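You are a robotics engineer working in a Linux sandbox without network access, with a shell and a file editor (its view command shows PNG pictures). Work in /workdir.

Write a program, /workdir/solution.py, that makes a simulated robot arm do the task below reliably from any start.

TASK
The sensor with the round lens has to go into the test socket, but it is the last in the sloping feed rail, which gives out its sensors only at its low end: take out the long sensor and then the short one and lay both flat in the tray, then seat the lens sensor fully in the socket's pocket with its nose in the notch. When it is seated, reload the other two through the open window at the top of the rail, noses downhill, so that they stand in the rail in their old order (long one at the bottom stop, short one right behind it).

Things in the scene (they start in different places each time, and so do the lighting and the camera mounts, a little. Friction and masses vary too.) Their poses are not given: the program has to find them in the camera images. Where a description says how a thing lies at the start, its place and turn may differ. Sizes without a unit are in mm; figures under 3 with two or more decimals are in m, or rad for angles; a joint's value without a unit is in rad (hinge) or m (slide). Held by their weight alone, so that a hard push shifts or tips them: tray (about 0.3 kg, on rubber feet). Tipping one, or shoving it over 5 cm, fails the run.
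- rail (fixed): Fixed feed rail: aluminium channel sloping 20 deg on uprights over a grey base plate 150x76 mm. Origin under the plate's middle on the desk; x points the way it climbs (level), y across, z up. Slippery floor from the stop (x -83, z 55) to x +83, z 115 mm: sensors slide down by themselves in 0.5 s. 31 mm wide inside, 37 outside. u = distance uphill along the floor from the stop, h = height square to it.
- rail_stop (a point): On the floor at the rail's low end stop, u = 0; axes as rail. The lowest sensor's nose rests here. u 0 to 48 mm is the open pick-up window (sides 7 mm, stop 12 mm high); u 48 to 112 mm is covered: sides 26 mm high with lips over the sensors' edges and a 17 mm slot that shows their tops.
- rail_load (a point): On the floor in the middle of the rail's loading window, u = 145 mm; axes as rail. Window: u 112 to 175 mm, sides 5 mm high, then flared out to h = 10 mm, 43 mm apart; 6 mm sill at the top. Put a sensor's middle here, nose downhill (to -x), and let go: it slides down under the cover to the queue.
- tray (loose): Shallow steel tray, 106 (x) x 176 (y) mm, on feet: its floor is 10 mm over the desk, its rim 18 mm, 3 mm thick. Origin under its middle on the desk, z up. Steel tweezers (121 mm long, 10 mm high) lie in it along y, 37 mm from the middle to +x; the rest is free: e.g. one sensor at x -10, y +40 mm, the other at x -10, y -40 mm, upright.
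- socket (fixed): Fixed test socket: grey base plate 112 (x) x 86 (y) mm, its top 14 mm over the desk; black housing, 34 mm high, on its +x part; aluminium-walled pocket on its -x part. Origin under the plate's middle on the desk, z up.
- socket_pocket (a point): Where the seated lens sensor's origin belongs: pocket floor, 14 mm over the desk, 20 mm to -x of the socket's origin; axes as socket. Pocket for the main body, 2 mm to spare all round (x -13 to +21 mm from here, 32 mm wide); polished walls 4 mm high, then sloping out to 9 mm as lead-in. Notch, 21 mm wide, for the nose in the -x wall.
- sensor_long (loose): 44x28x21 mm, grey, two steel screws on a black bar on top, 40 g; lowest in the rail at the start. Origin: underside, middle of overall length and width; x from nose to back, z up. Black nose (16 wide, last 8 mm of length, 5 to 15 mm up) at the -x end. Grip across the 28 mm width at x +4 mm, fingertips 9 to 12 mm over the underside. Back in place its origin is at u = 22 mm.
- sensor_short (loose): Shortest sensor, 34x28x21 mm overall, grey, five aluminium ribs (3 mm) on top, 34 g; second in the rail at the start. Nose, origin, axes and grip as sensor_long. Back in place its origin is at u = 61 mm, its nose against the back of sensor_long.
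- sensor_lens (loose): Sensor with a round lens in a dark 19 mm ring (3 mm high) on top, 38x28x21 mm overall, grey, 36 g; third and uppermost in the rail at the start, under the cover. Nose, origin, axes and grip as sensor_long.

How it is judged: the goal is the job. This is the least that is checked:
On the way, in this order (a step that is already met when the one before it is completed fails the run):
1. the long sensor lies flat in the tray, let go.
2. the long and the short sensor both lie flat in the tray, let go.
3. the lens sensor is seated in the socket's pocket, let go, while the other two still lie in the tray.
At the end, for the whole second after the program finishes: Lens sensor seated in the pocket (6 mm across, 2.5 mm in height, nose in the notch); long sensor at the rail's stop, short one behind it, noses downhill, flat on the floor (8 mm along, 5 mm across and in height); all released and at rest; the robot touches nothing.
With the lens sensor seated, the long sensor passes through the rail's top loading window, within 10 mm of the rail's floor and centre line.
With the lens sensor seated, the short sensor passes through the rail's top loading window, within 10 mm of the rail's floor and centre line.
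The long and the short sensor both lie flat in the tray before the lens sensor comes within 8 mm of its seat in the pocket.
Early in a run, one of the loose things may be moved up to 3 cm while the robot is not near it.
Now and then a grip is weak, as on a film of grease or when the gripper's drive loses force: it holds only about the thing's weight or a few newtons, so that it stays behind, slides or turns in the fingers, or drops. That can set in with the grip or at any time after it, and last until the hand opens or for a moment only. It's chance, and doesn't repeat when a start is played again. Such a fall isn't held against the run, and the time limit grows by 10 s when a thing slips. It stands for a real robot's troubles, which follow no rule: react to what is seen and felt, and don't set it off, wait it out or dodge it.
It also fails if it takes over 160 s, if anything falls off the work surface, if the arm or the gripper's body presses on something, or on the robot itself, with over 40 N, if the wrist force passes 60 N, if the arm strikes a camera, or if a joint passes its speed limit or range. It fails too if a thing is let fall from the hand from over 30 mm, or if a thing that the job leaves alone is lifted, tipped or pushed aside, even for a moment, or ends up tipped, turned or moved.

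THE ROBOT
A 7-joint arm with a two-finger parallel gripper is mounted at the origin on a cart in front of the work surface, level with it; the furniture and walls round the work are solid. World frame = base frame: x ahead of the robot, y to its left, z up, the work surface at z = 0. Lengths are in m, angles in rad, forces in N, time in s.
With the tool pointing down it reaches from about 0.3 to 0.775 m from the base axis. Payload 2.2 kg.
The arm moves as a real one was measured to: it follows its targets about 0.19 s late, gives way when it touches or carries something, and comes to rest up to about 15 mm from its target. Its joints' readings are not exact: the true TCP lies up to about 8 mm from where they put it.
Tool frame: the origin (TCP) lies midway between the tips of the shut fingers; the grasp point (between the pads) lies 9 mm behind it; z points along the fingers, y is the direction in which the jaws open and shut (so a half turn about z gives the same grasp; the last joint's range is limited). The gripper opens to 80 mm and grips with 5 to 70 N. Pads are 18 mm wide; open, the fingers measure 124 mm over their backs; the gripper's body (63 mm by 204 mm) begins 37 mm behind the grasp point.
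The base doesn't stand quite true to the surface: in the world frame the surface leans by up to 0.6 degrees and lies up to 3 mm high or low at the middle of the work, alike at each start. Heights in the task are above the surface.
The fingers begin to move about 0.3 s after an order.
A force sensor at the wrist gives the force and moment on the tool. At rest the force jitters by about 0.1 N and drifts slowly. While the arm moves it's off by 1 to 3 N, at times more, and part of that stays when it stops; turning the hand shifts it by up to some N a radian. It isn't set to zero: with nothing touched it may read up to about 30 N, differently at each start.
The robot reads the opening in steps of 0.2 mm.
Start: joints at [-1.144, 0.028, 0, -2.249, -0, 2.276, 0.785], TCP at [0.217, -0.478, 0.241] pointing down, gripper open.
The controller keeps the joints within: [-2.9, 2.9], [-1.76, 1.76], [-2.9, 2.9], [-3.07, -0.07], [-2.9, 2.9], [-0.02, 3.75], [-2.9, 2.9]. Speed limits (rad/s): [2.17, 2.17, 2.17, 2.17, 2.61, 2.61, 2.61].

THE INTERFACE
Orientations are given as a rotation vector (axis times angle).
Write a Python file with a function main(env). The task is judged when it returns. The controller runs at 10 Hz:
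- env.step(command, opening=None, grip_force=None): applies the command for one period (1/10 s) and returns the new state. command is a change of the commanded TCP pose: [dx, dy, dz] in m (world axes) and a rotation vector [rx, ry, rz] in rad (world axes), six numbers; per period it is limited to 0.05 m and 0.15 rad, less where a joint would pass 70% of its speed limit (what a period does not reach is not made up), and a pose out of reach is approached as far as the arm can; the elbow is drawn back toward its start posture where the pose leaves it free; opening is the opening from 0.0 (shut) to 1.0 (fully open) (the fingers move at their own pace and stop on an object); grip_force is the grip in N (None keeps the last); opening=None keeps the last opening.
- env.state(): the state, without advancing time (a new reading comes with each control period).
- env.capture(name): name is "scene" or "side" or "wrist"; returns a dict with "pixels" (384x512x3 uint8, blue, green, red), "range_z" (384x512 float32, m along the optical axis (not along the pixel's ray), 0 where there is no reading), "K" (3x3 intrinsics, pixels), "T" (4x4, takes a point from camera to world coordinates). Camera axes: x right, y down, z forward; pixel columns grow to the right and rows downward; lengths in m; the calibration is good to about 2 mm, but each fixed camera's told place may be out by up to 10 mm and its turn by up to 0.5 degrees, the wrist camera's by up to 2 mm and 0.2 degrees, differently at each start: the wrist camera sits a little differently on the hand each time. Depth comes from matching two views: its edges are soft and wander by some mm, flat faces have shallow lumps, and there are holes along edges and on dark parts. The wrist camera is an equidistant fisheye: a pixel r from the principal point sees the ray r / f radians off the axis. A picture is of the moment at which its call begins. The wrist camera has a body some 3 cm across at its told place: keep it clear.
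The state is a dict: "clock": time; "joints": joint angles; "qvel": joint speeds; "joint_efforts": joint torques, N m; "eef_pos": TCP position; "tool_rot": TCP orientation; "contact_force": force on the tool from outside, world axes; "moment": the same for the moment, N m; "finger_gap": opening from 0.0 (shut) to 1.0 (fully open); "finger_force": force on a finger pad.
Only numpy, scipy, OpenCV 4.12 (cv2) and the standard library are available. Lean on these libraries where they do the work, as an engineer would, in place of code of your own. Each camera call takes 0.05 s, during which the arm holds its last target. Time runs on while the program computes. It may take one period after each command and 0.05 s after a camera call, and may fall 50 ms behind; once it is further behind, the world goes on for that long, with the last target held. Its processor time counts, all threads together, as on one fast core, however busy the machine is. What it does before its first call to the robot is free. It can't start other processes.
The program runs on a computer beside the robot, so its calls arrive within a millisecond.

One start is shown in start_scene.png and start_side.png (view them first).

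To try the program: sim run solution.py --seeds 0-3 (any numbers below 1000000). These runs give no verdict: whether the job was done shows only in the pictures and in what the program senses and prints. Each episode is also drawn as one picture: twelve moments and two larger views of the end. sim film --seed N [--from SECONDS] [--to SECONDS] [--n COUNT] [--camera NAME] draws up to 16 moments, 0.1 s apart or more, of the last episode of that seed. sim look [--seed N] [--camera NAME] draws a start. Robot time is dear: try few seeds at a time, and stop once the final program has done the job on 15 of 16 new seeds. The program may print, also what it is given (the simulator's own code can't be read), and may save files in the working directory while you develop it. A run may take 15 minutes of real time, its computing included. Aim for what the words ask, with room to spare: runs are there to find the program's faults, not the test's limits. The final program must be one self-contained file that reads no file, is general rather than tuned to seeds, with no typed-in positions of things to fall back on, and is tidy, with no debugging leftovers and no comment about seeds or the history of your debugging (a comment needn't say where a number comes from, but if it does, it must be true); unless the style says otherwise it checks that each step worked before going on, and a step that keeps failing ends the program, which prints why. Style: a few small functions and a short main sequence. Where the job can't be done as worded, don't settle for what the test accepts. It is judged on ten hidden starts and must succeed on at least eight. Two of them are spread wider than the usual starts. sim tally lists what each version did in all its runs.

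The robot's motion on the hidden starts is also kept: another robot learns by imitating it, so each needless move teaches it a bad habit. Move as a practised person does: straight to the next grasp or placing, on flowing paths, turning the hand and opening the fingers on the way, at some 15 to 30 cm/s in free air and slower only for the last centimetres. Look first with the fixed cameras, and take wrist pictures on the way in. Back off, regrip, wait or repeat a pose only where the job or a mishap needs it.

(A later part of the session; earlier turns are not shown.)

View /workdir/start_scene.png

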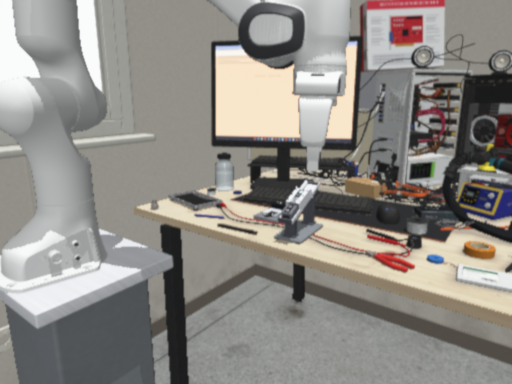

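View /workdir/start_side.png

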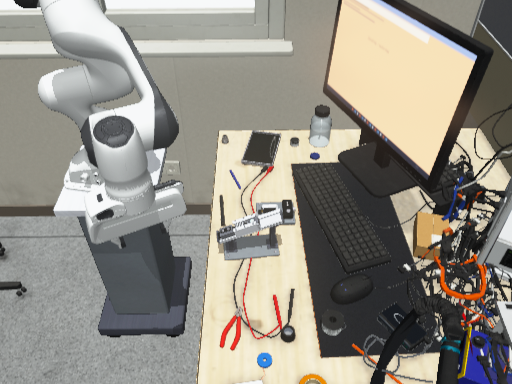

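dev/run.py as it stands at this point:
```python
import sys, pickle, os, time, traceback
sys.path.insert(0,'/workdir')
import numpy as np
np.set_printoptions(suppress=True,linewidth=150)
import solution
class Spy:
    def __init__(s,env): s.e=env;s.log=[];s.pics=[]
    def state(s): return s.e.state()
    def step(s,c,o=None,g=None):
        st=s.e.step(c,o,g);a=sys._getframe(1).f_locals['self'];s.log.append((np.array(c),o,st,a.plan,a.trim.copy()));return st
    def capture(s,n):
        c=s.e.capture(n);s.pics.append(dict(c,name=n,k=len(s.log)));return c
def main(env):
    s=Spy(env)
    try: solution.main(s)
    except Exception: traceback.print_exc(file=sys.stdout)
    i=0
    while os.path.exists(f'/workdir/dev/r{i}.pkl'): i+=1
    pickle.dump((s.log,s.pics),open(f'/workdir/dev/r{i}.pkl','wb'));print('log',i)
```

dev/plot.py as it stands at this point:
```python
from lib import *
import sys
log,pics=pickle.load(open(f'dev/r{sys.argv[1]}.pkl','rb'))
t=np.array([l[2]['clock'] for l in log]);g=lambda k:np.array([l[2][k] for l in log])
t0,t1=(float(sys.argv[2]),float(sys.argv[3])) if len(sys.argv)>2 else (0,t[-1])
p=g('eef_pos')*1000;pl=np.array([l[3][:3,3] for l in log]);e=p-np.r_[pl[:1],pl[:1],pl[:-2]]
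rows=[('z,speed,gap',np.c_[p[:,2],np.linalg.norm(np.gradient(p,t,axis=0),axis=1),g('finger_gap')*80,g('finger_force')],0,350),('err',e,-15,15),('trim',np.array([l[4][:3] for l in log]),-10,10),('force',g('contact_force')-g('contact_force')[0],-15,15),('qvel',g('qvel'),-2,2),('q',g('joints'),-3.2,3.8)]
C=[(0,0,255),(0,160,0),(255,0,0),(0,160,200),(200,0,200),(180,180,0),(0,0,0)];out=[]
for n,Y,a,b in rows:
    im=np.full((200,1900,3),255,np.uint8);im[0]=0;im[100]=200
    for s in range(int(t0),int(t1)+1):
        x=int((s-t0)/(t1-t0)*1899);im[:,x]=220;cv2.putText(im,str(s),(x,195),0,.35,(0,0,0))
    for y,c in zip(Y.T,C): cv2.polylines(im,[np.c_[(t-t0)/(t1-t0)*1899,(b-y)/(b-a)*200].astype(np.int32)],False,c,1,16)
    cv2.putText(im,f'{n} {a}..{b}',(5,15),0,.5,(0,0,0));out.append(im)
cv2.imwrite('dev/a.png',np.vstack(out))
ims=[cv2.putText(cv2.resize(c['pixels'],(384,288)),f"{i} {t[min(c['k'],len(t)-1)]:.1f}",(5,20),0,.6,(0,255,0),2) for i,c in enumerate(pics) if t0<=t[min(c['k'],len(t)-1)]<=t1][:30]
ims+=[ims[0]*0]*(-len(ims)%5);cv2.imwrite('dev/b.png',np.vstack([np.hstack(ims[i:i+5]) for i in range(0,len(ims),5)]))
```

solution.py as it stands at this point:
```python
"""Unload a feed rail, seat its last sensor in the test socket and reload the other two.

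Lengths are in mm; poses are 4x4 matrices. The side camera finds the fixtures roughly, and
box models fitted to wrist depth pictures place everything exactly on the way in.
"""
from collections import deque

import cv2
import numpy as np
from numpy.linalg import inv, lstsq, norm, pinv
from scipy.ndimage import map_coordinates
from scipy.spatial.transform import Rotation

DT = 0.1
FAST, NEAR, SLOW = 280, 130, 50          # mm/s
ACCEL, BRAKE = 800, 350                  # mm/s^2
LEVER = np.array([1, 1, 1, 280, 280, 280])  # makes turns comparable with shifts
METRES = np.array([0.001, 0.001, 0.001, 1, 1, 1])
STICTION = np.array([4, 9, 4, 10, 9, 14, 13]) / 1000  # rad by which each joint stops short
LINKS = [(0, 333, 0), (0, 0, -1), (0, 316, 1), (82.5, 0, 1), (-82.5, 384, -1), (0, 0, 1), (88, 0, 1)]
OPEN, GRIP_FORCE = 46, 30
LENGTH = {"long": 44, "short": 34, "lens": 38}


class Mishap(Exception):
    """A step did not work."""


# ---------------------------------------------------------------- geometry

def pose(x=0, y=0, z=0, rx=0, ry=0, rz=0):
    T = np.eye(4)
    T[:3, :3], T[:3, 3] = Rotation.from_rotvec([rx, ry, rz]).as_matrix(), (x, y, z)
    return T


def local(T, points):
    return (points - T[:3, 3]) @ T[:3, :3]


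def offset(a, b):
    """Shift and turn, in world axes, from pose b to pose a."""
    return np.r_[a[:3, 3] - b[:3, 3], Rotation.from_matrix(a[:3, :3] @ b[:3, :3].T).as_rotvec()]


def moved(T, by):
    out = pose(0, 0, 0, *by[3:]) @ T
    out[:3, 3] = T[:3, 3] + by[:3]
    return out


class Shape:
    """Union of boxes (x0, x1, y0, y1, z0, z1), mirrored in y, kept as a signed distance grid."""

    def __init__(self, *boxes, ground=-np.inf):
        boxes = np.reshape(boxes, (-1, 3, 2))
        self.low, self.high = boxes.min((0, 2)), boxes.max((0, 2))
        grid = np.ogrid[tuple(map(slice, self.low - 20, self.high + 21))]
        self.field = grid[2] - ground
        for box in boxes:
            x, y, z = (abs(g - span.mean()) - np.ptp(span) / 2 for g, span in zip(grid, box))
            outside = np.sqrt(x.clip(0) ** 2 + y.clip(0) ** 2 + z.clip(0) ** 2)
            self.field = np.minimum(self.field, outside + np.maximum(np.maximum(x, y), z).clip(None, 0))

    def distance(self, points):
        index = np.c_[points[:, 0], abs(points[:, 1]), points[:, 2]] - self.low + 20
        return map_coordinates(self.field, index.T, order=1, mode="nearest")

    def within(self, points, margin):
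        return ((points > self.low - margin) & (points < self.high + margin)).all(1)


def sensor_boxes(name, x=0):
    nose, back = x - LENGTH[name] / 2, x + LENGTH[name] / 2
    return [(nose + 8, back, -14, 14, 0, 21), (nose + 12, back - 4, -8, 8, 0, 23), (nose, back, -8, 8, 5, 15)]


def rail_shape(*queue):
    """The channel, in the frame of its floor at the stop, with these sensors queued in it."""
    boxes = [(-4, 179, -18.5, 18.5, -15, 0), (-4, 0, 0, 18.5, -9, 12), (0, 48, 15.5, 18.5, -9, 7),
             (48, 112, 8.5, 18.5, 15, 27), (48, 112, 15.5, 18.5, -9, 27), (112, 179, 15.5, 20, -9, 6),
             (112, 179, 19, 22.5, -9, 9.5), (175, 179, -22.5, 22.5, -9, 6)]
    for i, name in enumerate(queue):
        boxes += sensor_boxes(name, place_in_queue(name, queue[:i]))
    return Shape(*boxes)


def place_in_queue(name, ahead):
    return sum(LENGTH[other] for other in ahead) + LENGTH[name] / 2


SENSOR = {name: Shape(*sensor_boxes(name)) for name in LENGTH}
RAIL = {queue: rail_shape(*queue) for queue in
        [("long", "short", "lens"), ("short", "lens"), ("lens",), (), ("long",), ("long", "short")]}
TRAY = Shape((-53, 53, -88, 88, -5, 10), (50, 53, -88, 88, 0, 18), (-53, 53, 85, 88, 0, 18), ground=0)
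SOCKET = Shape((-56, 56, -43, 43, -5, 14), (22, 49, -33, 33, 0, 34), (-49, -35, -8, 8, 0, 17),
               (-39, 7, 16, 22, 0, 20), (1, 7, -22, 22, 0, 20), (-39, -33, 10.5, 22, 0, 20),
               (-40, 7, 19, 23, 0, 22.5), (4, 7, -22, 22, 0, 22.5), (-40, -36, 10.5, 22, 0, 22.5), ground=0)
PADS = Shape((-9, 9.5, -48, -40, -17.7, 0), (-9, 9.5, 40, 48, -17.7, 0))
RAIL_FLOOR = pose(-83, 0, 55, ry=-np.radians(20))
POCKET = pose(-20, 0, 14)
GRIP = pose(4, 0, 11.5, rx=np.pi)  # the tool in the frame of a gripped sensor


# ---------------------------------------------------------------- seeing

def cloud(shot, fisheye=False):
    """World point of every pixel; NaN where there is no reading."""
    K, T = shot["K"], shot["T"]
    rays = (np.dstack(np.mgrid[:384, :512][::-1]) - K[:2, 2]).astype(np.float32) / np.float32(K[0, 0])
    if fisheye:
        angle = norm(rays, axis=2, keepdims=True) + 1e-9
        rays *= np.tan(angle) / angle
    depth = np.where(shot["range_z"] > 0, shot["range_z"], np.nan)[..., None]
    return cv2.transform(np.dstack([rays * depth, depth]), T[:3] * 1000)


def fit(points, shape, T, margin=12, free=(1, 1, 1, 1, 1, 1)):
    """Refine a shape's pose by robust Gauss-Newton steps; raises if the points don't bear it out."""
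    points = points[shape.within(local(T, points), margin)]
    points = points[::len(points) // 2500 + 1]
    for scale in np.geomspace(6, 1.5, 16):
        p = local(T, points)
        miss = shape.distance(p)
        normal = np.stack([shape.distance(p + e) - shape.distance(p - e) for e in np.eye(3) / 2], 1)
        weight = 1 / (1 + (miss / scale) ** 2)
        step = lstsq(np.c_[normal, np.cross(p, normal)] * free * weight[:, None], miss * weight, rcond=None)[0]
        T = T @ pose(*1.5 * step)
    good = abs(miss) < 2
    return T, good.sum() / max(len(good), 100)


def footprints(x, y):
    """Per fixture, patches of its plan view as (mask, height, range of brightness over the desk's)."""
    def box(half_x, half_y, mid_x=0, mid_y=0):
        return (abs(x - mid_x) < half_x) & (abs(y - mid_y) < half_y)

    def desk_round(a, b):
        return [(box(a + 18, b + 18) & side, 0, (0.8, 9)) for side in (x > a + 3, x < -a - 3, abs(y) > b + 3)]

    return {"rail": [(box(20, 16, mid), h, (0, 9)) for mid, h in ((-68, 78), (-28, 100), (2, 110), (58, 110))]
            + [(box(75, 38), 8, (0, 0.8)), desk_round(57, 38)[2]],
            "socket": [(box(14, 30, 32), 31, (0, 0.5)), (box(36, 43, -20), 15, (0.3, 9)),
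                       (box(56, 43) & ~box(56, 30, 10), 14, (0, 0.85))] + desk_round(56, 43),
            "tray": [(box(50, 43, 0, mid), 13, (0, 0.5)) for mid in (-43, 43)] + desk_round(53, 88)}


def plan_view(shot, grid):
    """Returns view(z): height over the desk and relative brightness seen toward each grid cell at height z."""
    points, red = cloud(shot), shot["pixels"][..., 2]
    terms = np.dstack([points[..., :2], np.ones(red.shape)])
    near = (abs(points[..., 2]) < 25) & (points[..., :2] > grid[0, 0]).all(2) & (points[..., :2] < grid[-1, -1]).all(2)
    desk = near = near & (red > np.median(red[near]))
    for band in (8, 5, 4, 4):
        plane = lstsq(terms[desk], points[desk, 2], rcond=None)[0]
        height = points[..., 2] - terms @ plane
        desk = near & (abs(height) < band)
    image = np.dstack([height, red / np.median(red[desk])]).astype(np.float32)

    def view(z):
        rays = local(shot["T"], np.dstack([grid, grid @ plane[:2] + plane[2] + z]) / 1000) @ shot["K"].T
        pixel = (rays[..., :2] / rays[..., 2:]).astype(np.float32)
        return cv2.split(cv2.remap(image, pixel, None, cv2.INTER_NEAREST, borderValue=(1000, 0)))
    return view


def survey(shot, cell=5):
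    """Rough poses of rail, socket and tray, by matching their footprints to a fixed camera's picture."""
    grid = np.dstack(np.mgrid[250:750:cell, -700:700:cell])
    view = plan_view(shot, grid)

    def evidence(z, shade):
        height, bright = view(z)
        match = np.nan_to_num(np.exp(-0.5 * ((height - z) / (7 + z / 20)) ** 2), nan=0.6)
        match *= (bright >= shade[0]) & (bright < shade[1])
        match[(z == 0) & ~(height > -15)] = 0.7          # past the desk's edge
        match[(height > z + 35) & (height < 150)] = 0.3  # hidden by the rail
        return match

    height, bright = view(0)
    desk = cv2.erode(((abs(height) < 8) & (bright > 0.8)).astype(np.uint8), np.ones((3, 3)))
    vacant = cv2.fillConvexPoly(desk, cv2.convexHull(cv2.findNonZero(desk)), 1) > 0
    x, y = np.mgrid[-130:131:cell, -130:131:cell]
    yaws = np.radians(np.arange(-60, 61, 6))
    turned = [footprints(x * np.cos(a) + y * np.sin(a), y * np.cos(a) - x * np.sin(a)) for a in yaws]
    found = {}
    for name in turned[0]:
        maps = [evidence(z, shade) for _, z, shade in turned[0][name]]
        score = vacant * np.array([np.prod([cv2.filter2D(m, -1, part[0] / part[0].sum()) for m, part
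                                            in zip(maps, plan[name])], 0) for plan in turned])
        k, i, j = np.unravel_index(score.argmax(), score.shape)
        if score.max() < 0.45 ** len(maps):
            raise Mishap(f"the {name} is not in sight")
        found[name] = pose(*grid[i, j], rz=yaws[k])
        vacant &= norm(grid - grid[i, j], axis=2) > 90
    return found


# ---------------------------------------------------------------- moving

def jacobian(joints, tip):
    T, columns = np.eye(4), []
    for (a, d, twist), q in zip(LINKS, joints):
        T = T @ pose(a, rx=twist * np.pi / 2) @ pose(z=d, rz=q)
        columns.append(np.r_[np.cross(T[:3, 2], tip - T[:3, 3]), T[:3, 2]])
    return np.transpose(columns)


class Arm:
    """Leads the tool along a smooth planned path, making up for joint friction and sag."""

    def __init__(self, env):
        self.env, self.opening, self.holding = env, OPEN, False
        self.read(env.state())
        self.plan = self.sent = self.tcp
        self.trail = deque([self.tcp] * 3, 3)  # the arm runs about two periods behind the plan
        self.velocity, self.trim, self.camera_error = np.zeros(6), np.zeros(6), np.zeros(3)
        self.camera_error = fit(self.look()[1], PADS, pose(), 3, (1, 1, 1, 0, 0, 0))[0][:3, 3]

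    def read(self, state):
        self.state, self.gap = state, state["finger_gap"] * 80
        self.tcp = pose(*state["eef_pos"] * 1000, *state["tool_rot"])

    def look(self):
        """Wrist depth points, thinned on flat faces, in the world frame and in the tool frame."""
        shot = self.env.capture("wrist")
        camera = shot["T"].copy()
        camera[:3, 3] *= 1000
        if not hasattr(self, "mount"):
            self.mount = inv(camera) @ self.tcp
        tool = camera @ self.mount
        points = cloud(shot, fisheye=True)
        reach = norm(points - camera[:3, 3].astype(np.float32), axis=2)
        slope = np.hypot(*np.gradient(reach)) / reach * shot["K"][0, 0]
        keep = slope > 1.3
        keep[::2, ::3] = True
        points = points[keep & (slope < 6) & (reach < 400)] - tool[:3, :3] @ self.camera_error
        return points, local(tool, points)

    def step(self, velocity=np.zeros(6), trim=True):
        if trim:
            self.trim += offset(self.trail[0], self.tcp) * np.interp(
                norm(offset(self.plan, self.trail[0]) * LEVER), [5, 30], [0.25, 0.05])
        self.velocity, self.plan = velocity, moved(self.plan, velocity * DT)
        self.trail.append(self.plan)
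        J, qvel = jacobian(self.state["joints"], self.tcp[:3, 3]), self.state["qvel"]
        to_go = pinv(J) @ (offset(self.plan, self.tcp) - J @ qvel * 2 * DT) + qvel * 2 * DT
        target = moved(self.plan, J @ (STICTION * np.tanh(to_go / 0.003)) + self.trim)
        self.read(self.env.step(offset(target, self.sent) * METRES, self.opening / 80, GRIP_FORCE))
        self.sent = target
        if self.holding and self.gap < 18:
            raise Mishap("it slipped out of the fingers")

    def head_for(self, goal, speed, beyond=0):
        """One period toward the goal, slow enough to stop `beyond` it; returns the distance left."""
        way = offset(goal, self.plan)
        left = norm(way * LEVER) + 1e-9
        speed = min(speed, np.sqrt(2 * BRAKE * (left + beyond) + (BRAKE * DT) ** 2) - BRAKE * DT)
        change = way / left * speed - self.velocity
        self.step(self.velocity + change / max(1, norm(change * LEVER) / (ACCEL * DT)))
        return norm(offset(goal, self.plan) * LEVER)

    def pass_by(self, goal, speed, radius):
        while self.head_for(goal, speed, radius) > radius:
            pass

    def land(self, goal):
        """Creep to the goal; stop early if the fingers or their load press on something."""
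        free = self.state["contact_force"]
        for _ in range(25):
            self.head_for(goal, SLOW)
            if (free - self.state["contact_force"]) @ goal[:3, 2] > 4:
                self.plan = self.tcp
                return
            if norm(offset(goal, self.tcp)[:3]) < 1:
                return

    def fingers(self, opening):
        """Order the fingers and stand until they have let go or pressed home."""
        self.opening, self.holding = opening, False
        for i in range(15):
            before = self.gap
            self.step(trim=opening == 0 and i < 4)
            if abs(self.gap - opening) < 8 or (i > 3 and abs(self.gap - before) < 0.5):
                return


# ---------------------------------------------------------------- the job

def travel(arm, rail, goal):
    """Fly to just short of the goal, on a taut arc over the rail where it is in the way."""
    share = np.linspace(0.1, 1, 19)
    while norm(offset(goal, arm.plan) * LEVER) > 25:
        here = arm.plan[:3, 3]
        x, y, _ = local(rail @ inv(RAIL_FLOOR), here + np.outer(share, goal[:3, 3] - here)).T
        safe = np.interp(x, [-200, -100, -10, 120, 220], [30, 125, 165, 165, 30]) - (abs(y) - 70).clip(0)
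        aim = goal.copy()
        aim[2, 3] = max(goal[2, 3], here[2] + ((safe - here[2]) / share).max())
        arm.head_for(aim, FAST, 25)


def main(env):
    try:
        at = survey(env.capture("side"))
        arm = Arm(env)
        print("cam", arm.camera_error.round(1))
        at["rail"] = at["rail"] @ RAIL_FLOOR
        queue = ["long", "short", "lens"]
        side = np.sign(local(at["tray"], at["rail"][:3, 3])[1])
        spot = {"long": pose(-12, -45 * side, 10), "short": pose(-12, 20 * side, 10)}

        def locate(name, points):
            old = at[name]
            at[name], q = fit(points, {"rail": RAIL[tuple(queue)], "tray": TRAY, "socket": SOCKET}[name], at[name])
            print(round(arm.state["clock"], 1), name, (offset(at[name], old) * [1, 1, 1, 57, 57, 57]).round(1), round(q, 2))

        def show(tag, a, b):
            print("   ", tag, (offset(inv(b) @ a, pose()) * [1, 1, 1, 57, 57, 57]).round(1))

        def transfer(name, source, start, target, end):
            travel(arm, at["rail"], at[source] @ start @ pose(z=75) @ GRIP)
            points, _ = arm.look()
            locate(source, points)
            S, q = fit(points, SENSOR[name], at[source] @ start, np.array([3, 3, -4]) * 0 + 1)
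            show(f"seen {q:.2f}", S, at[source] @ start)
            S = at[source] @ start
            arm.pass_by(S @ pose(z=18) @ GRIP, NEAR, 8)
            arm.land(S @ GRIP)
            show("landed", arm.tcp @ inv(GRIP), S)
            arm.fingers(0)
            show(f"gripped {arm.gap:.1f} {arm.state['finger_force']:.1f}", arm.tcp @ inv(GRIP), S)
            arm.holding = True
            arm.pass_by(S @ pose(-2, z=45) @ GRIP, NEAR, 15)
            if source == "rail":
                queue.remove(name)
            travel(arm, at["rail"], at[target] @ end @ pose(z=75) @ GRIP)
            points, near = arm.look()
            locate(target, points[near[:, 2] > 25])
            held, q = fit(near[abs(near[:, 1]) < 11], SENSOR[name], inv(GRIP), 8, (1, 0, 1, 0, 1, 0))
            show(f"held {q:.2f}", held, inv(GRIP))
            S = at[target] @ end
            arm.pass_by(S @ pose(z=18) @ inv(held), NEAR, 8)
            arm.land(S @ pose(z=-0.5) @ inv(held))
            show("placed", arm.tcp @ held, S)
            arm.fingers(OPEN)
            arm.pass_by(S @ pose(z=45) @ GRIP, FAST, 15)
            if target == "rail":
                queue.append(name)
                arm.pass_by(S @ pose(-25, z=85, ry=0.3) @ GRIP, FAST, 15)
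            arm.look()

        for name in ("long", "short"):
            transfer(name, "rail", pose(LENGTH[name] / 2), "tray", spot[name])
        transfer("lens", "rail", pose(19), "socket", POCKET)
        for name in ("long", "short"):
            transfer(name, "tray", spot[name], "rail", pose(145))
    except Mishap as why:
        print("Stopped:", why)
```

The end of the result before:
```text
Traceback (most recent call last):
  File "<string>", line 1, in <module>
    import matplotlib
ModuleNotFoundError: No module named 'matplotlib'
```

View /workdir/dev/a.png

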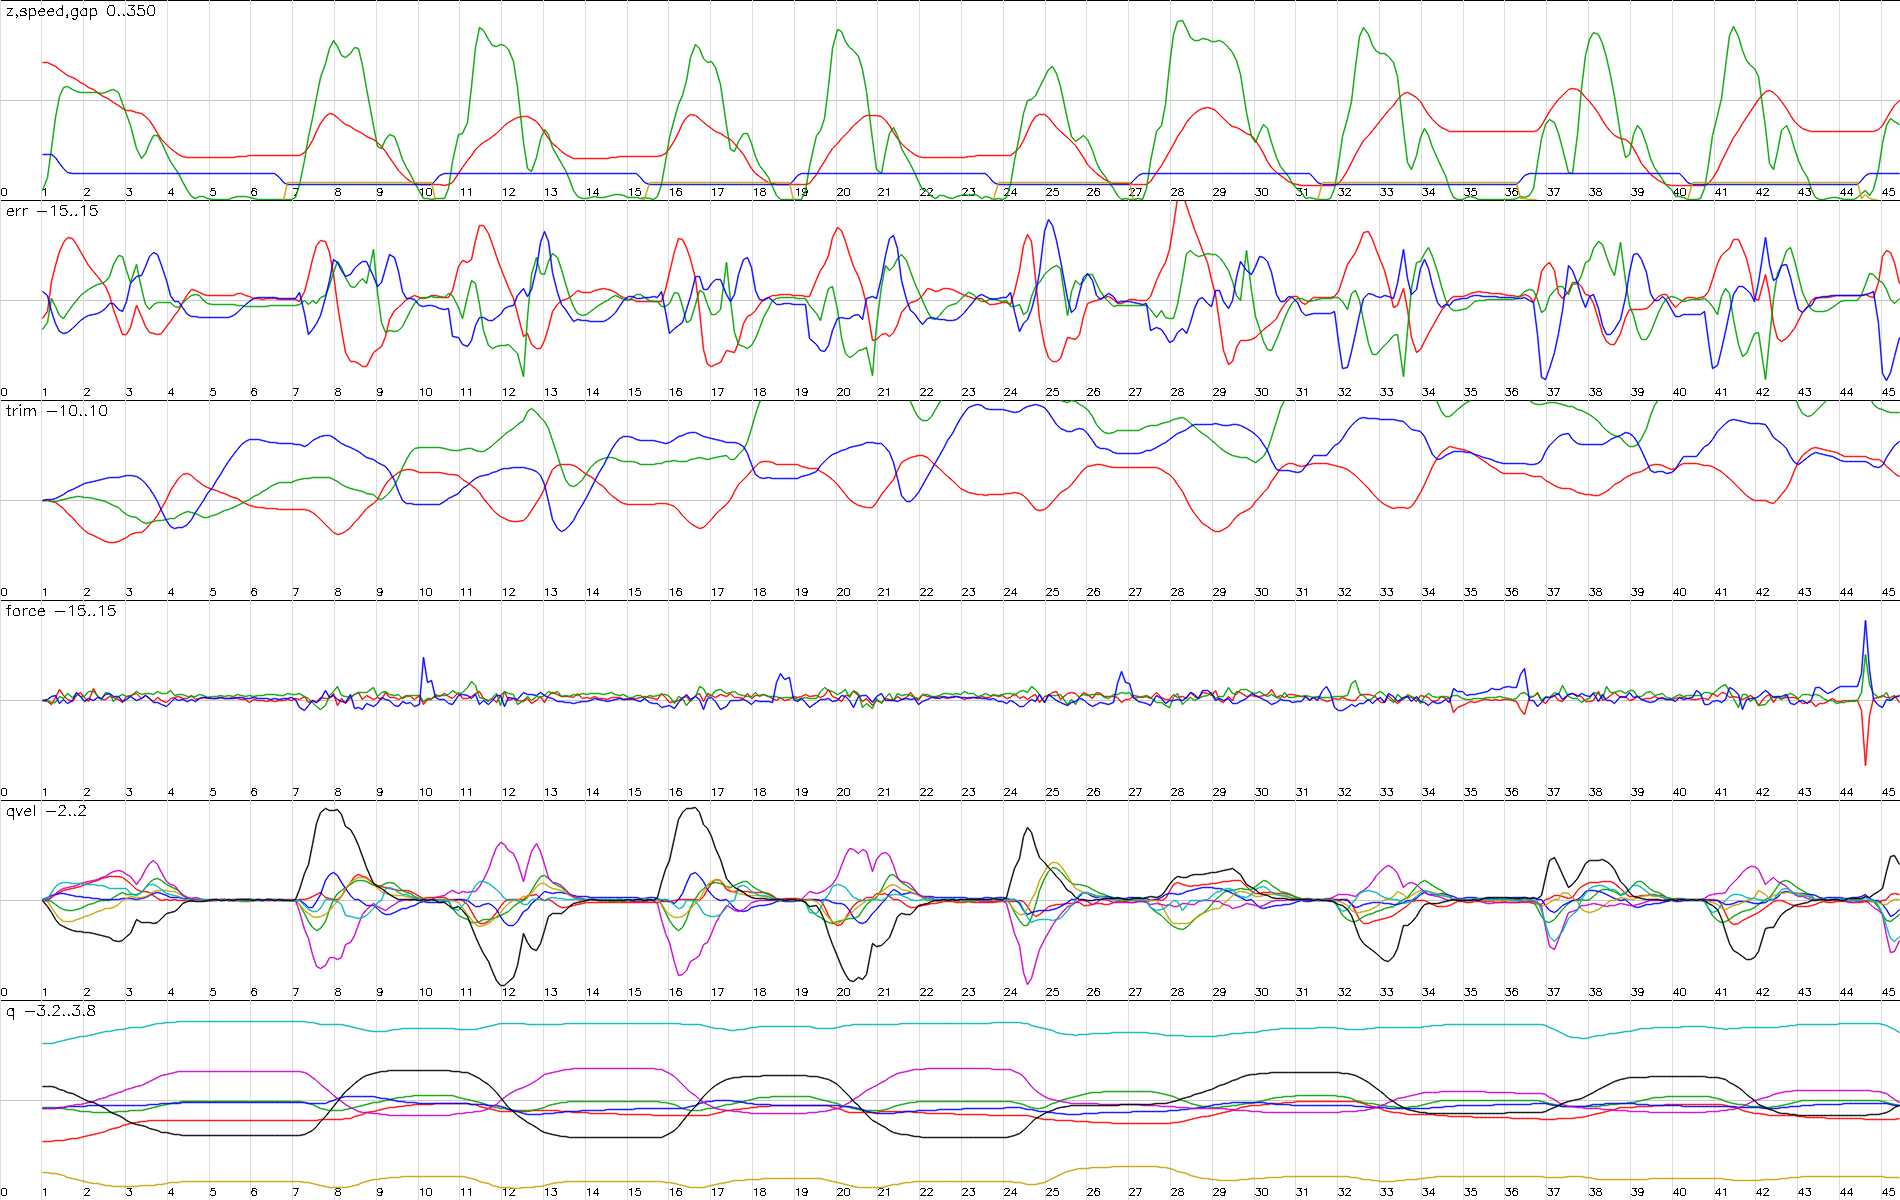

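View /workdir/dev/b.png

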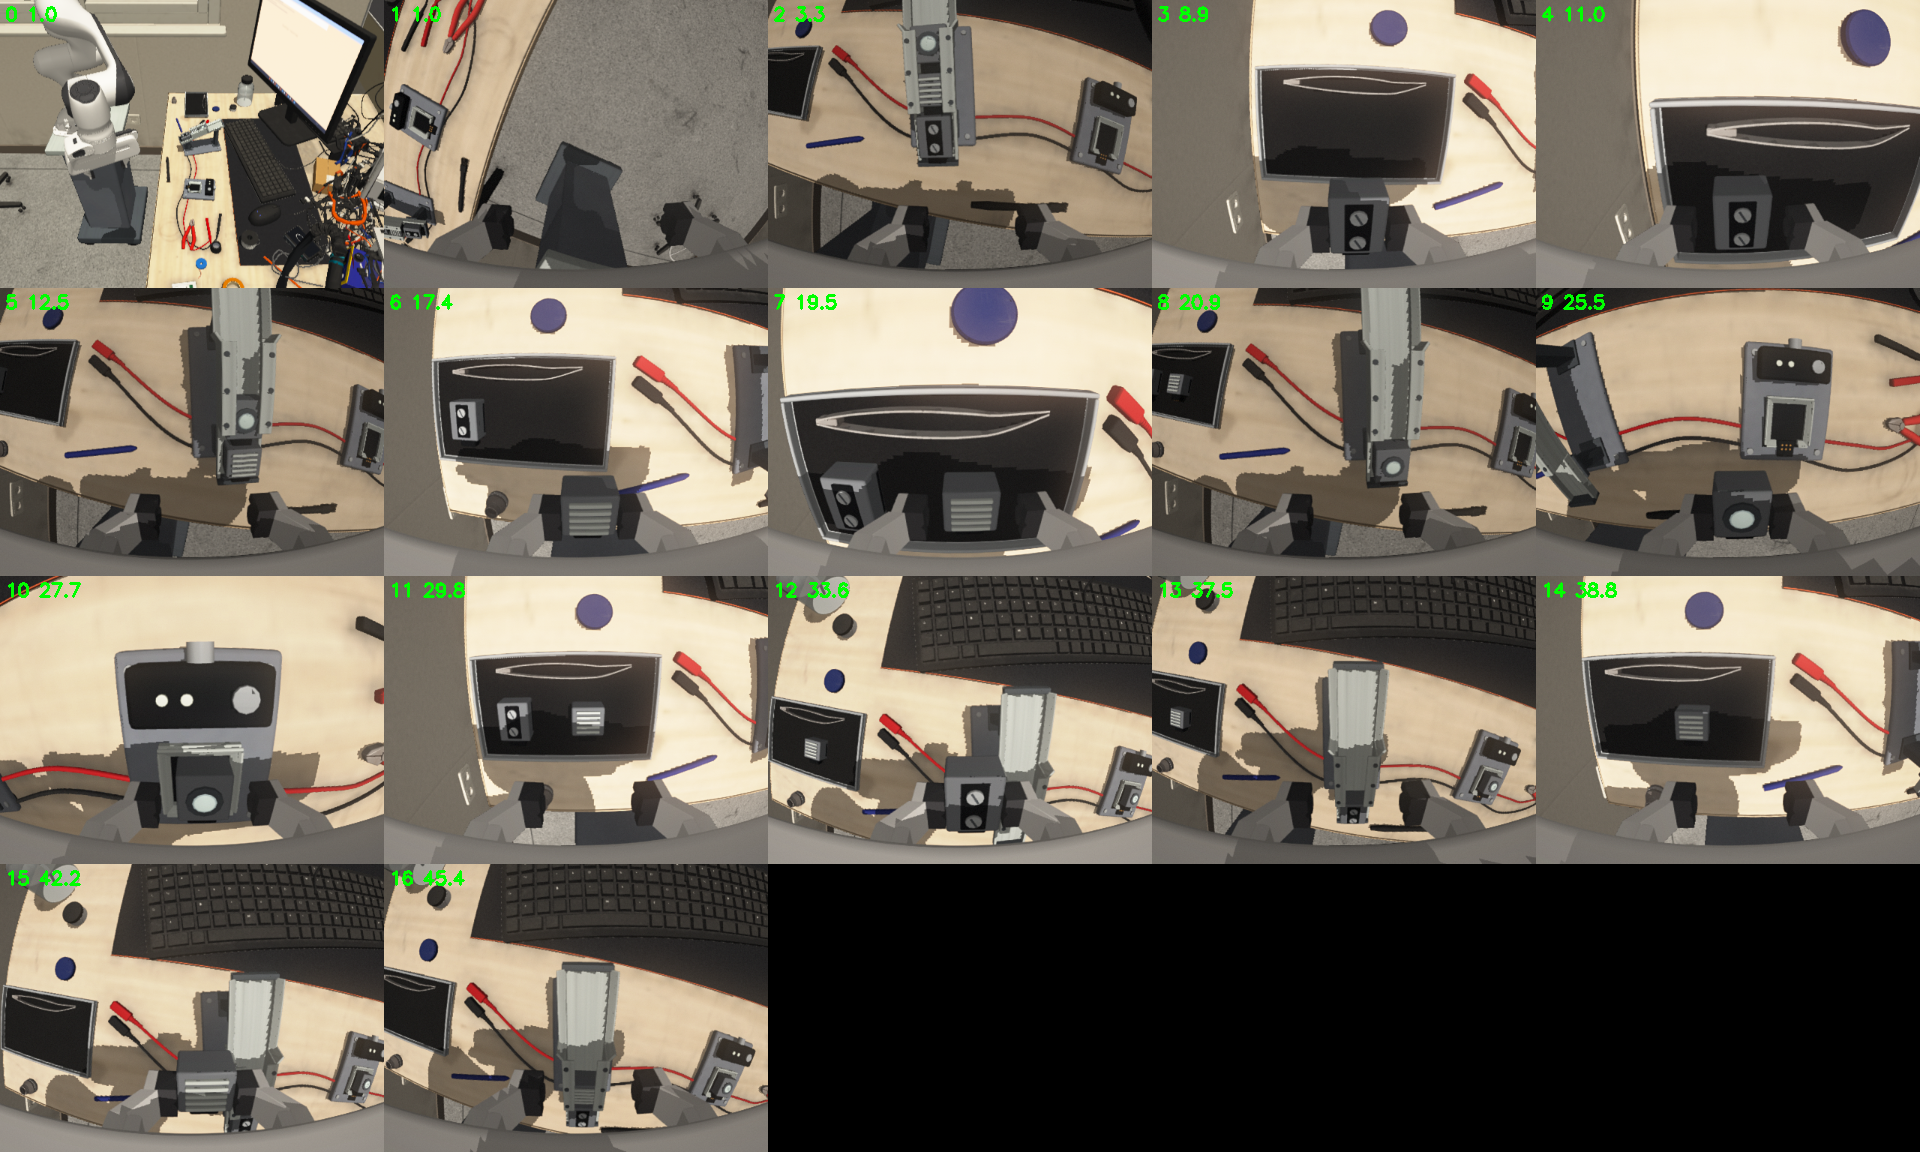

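```bash
cd /workdir; python3 - <<'E'
s=open('solution.py').read()
s=s.replace('''            self.trim += offset(self.trail[0], self.tcp) * np.interp(
                norm(offset(self.plan, self.trail[0]) * LEVER), [5, 30], [0.25, 0.05])
''','''            error, run = (offset(T, U) * LEVER for T, U in ((self.trail[1], self.tcp), (self.plan, self.trail[0])))
            across = error - run * (error @ run) / (run @ run + 1)
            self.trim += across / LEVER * np.interp(norm(run), [10, 40], [0.25, 0.02])
''').replace("deque([self.tcp] * 3, 3)","deque([self.tcp] * 4, 4)")
s=s.replace('''        change = way / left * speed - self.velocity
        self.step(self.velocity + change / max(1, norm(change * LEVER) / (ACCEL * DT)))
''','''        change = way / left * speed - self.velocity
        velocity = self.velocity + change / max(1, norm(change * LEVER) / (ACCEL * DT))
        self.step(velocity / max(1, abs(pinv(self.jacobian) @ velocity).max() / JOINT_SPEED))
''').replace('''*state["tool_rot"])
''','''*state["tool_rot"])
        self.jacobian = jacobian(state["joints"], self.tcp[:3, 3])
''').replace('''J, qvel = jacobian(self.state["joints"], self.tcp[:3, 3]), self''','J, qvel = self.jacobian, self').replace("LEVER = np","JOINT_SPEED = 1.2\nLEVER = np")
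open('solution.py','w').write(s)
E
sim run dev/run.py --seeds 5;sim run dev/run.py --seeds 2; sim run dev/run.py --seeds 0; python3 dev/plot.py 2
```

View /workdir/dev/a.png

```text
seed 5: ran (43.99 s, 0.84 s of it while the program computed)
  peaks (forces smoothed over 0.04 s; joint_speed as a share of its limit): {'wrist_N': 4.96, 'joint_speed': 0.53}
  printed:
    cam [ 1.7 -0.4  1.5]
    2.4 rail [-1.6  9.7  1.1 -0.3  0.1 -7. ] 0.99
        seen 0.98 [-0.1 -0.3  0.  -0.5  0.1  2.1]
        landed [-0.5  0.3 -0.2  0.1 -0.  -0.1]
        gripped 27.7 30.0 [0.3 0.1 0.3 0.1 0.  0. ]
    7.5 tray [ 10.1 -14.4   3.8  -0.2  -0.8  -4.6] 0.88
        held 1.00 [ 0.4 -0.   0.1  0.  -0.2  0. ]
        placed [-1.2  1.2 -0.5 -0.1  0.5  0.2]
    11.4 rail [ 0.6  0.5  1.1  0.2 -0.1  0.2] 0.98
        seen 0.94 [-0.2  0.1  0.1 -0.7  0.5  0.2]
        landed [-0.4 -0.5  0.4  0.2 -0.  -0.2]
        gripped 27.7 30.0 [ 1.3  0.1 -0.5  0.1 -0.4  0. ]
    15.2 tray [ 3.5 -1.  -0.5  0.3  0.4 -2.6] 0.82
        held 0.99 [-1.6 -0.   0.6  0.   0.8  0. ]
        placed [-0.9 -0.2 -0.2 -0.1  0.3  0.1]
    19.2 rail [-0.1 -0.2 -0.2 -0.1 -0.   0.1] 0.98
        seen 0.97 [-0.1 -0.1  0.1  1.3 -0.1  0.8]
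        landed [-0.5 -0.5  0.3  0.2 -0.  -0.2]
        gripped 27.7 30.0 [ 1.3 -0.  -0.3  0.1 -0.3  0. ]
    23.9 socket [13.2 -2.8  4.4  0.3 -0.6 -7. ] 0.96
        held 1.00 [-1.5 -0.   0.5 -0.   0.4 -0. ]
        placed [ 0.  -1.1  4.1 -0.2  0.1  0. ]
    26.8 tray [-1.   2.2  0.5 -0.   0.3 -0.1] 0.78
        seen 0.94 [-4.6 -0.8 -1.1  2.1 -1.1  2.9]
        landed [ 0.1 -0.1 -0.2 -0.   0.   0. ]
        gripped 27.8 29.4 [ 0.4 -0.2 -0.1 -0.  -0.1  0.1]
    31.4 rail [ 0.9  1.1  0.3  0.1 -0.2 -0.1] 0.98
        held 1.00 [-5.5 -0.  -0.7 -0.  -0.4 -0. ]
        placed [ 0.2  0.1  0.1  0.2 -0.   0. ]
    35.5 tray [ 0.8 -2.4 -0.8 -0.1 -0.1  0.1] 0.8
        seen 0.99 [ 0.7 -0.8 -0.7 -1.4 -0.   0.4]
        landed [-0.3 -0.4 -0.4 -0.   0.1 -0. ]
        gripped 27.5 30.0 [ 0.7 -0.6 -0.  -0.1 -0.2 -0. ]
    39.9 rail [-0.  -0.3 -0.1 -0.3 -0.1 -0.1] 0.98
        held 0.99 [-1.1  0.   0.   0.   0.7  0. ]
        placed [ 0.3 -0.7  0.   0.1 -0.  -0.1]
    log 1
seed 5 drawn, picture: /workdir/pics/film_15_5.png
1 run
seed 2: ran (54.02 s, 0.77 s of it while the program computed)
  peaks (forces smoothed over 0.04 s; joint_speed as a share of its limit): {'wrist_N': 12.39, 'joint_speed': 0.71}
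  printed:
    cam [-0.9 -0.9  0.5]
    3.6 rail [-7.7 -1.2  4.7  0.1 -0.7 11.7] 0.98
        seen 0.94 [-0.3 -0.3  0.1 -0.7  0.6 -0.2]
        landed [-0.7 -0.3  0.6  0.   0.1  0.1]
        gripped 27.5 30.0 [-0.9  0.4 -0.1  0.   0.1 -0.1]
    9.2 tray [-5.8 -8.6  2.1 -0.4  0.6 -3.8] 0.88
        held 1.00 [-6.5 -0.  -1.7 -0.   6.1 -0. ]
        placed [-0.8 -0.2 -1.9 -0.1  0.2  0. ]
    15.3 rail [-0.8 -2.2 -0.3 -0.6  0.4  0. ] 0.98
        seen 0.96 [-0.2 -0.8  0.2 -0.4  0.5  0.5]
        landed [ 0.  -1.  -0.3 -0.1  0.1 -0. ]
        gripped 27.7 30.0 [-0.5  0.9 -0.1  0.   0.   0. ]
    21.0 tray [-0.2 -0.3  0.3 -0.   0.   0.5] 0.83
        held 0.99 [-0.6 -0.   0.7 -0.  -0.1  0. ]
        placed [-0.5 -0.2  0.3 -0.2  0.1 -0. ]
    25.3 rail [ 0.1 -0.4 -0.1  0.6 -0.2  0.5] 0.99
        seen 0.96 [-0.  -0.2  0.1 -0.  -0.3  0.1]
        landed [-0.1  0.5  0.1 -0.  -0.  -0.1]
        gripped 27.5 30.0 [-0.   2.   0.3  0.2  0.1  0. ]
    29.8 socket [ -0.4 -13.7   2.7  -0.2  -0.1  -0.8] 0.95
        held 0.99 [-1.  -0.   0.3 -0.  -0.4 -0. ]
        placed [ 0.2 -0.8 -0.9 -0.1  0.   0.1]
    34.3 tray [-0.4 -0.1 -0.9  0.1  0.3 -0.2] 0.76
        seen 0.99 [ 0.1  0.1 -1.1  1.4 -0.5 -0.8]
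        landed [-0.4 -0.3  0.3  0.1  0.1 -0.1]
        gripped 27.5 30.0 [-0.3 -0.3  0.2  0.1  0.1 -0.1]
    39.3 rail [ 1.2  0.7 -0.4 -0.3  0.1 -0.7] 0.97
        held 1.00 [ 0.9 -0.  -1.7 -0.  -0.6  0. ]
        placed [-0.8  0.2  0.1  0.   0.  -0. ]
    44.5 tray [-0.1 -0.2  1.  -0.2 -0.3 -0.1] 0.82
        seen 0.97 [ 0.1 -0.4 -0.8  1.1 -0.9 -0.5]
        landed [-0.2 -0.2  0.1 -0.1  0.2  0. ]
        gripped 27.5 30.0 [-0.  -0.6 -0.8  0.1 -0.1 -0.2]
    48.7 rail [ 0.5  0.3 -0.2  0.1 -0.2 -0.2] 0.97
        held 0.99 [-0.1 -0.   0.  -0.   0.3 -0. ]
        placed [-0.2  0.8  0.3  0.1 -0.1 -0.1]
    log 2
seed 2 drawn, picture: /workdir/pics/film_16_2.png
1 run
seed 0: ran (44.39 s, 0.84 s of it while the program computed)
  peaks (forces smoothed over 0.04 s; joint_speed as a share of its limit): {'wrist_N': 5.51, 'joint_speed': 0.57}
  printed:
    cam [ 0.2 -0.5 -1. ]
    2.4 rail [ 1.2 -2.7  2.5 -0.  -0.3 -2.7] 0.99
        seen 0.95 [-0.1  0.   0.  -1.2  0.4 -1.5]
        landed [ 0.1  0.6 -0.6  0.1  0.1 -0. ]
        gripped 27.5 30.0 [-1.3  0.5 -0.   0.1  0.2 -0.1]
    7.7 tray [ 9.4 -4.   5.5  0.1 -1.   0.3] 0.91
        held 1.00 [ 2.2 -0.  -0.6 -0.  -0.3  0. ]
        placed [-0.3 -0.2 -1.4 -0.1  0.2 -0. ]
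    12.1 rail [ 0.8  0.8  0.4  0.2 -0.1  0.4] 0.98
        seen 0.94 [ 0.   0.2  0.1  0.2 -0.1 -1. ]
        landed [-0.3  0.4 -0.   0.2 -0.  -0.3]
        gripped 27.5 30.0 [ 1.7 -0.7 -0.  -0.  -0.1  0.1]
    16.2 tray [ 6.8 -2.   0.2  0.2  0.4 -1.6] 0.84
        held 1.00 [-1.9 -0.  -0.4  0.   0.6  0. ]
        placed [ 0.4  0.1 -0.8 -0.1 -0.1  0.1]
    20.3 rail [-0.3  0.1  0.1 -0.1  0.2  0.2] 0.98
        seen 0.96 [-0.   0.1 -0.   1.2 -0.3  0.2]
        landed [-0.   0.6  0.1  0.3 -0.1 -0.1]
        gripped 27.5 30.0 [ 1.9 -0.8 -0.2 -0.  -0.1  0.1]
    24.1 socket [ 10.4 -20.2   3.9  -0.1  -0.2  -1.8] 0.82
        held 0.99 [-1.8 -0.  -0.3  0.   0.1 -0. ]
        placed [ 0.5 -3.   3.1 -0.2  0.  -0.2]
    27.6 tray [-0.4  1.  -0.3  0.   0.5  0.2] 0.77
        seen 0.95 [-4.8 -1.7 -1.5 -1.5 -1.2  2. ]
        landed [-0.1  0.1  0.5 -0.   0.2  0. ]
        gripped 27.7 29.8 [ 0.6  0.1 -0.7 -0.1 -0.1  0.1]
    31.6 rail [ 1.   0.7 -0.3  0.  -0.3 -0.2] 0.98
        held 1.00 [-7.1  0.  -1.1 -0.  -0.7  0. ]
        placed [ 0.6  0.5 -0.2  0.2 -0.  -0.1]
    35.8 tray [ 0.4 -2.  -0.1 -0.1 -0.1 -0.1] 0.81
        seen 0.97 [ 1.6 -0.8 -0.9 -0.9 -1.2 -1.2]
        landed [-0.5 -0.2 -0.5 -0.1  0.1  0.1]
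        gripped 27.5 30.0 [ 0.8  0.2 -0.1 -0.1 -0.2 -0.1]
    40.3 rail [-0.1 -0.2 -0.2 -0.1 -0.   0. ] 0.97
        held 1.00 [-0.1 -0.  -1.4 -0.  -0.2 -0. ]
        placed [ 0.8  0.1 -0.   0.1 -0.  -0.1]
    log 3
seed 0 drawn, picture: /workdir/pics/film_17_0.png
1 run
```

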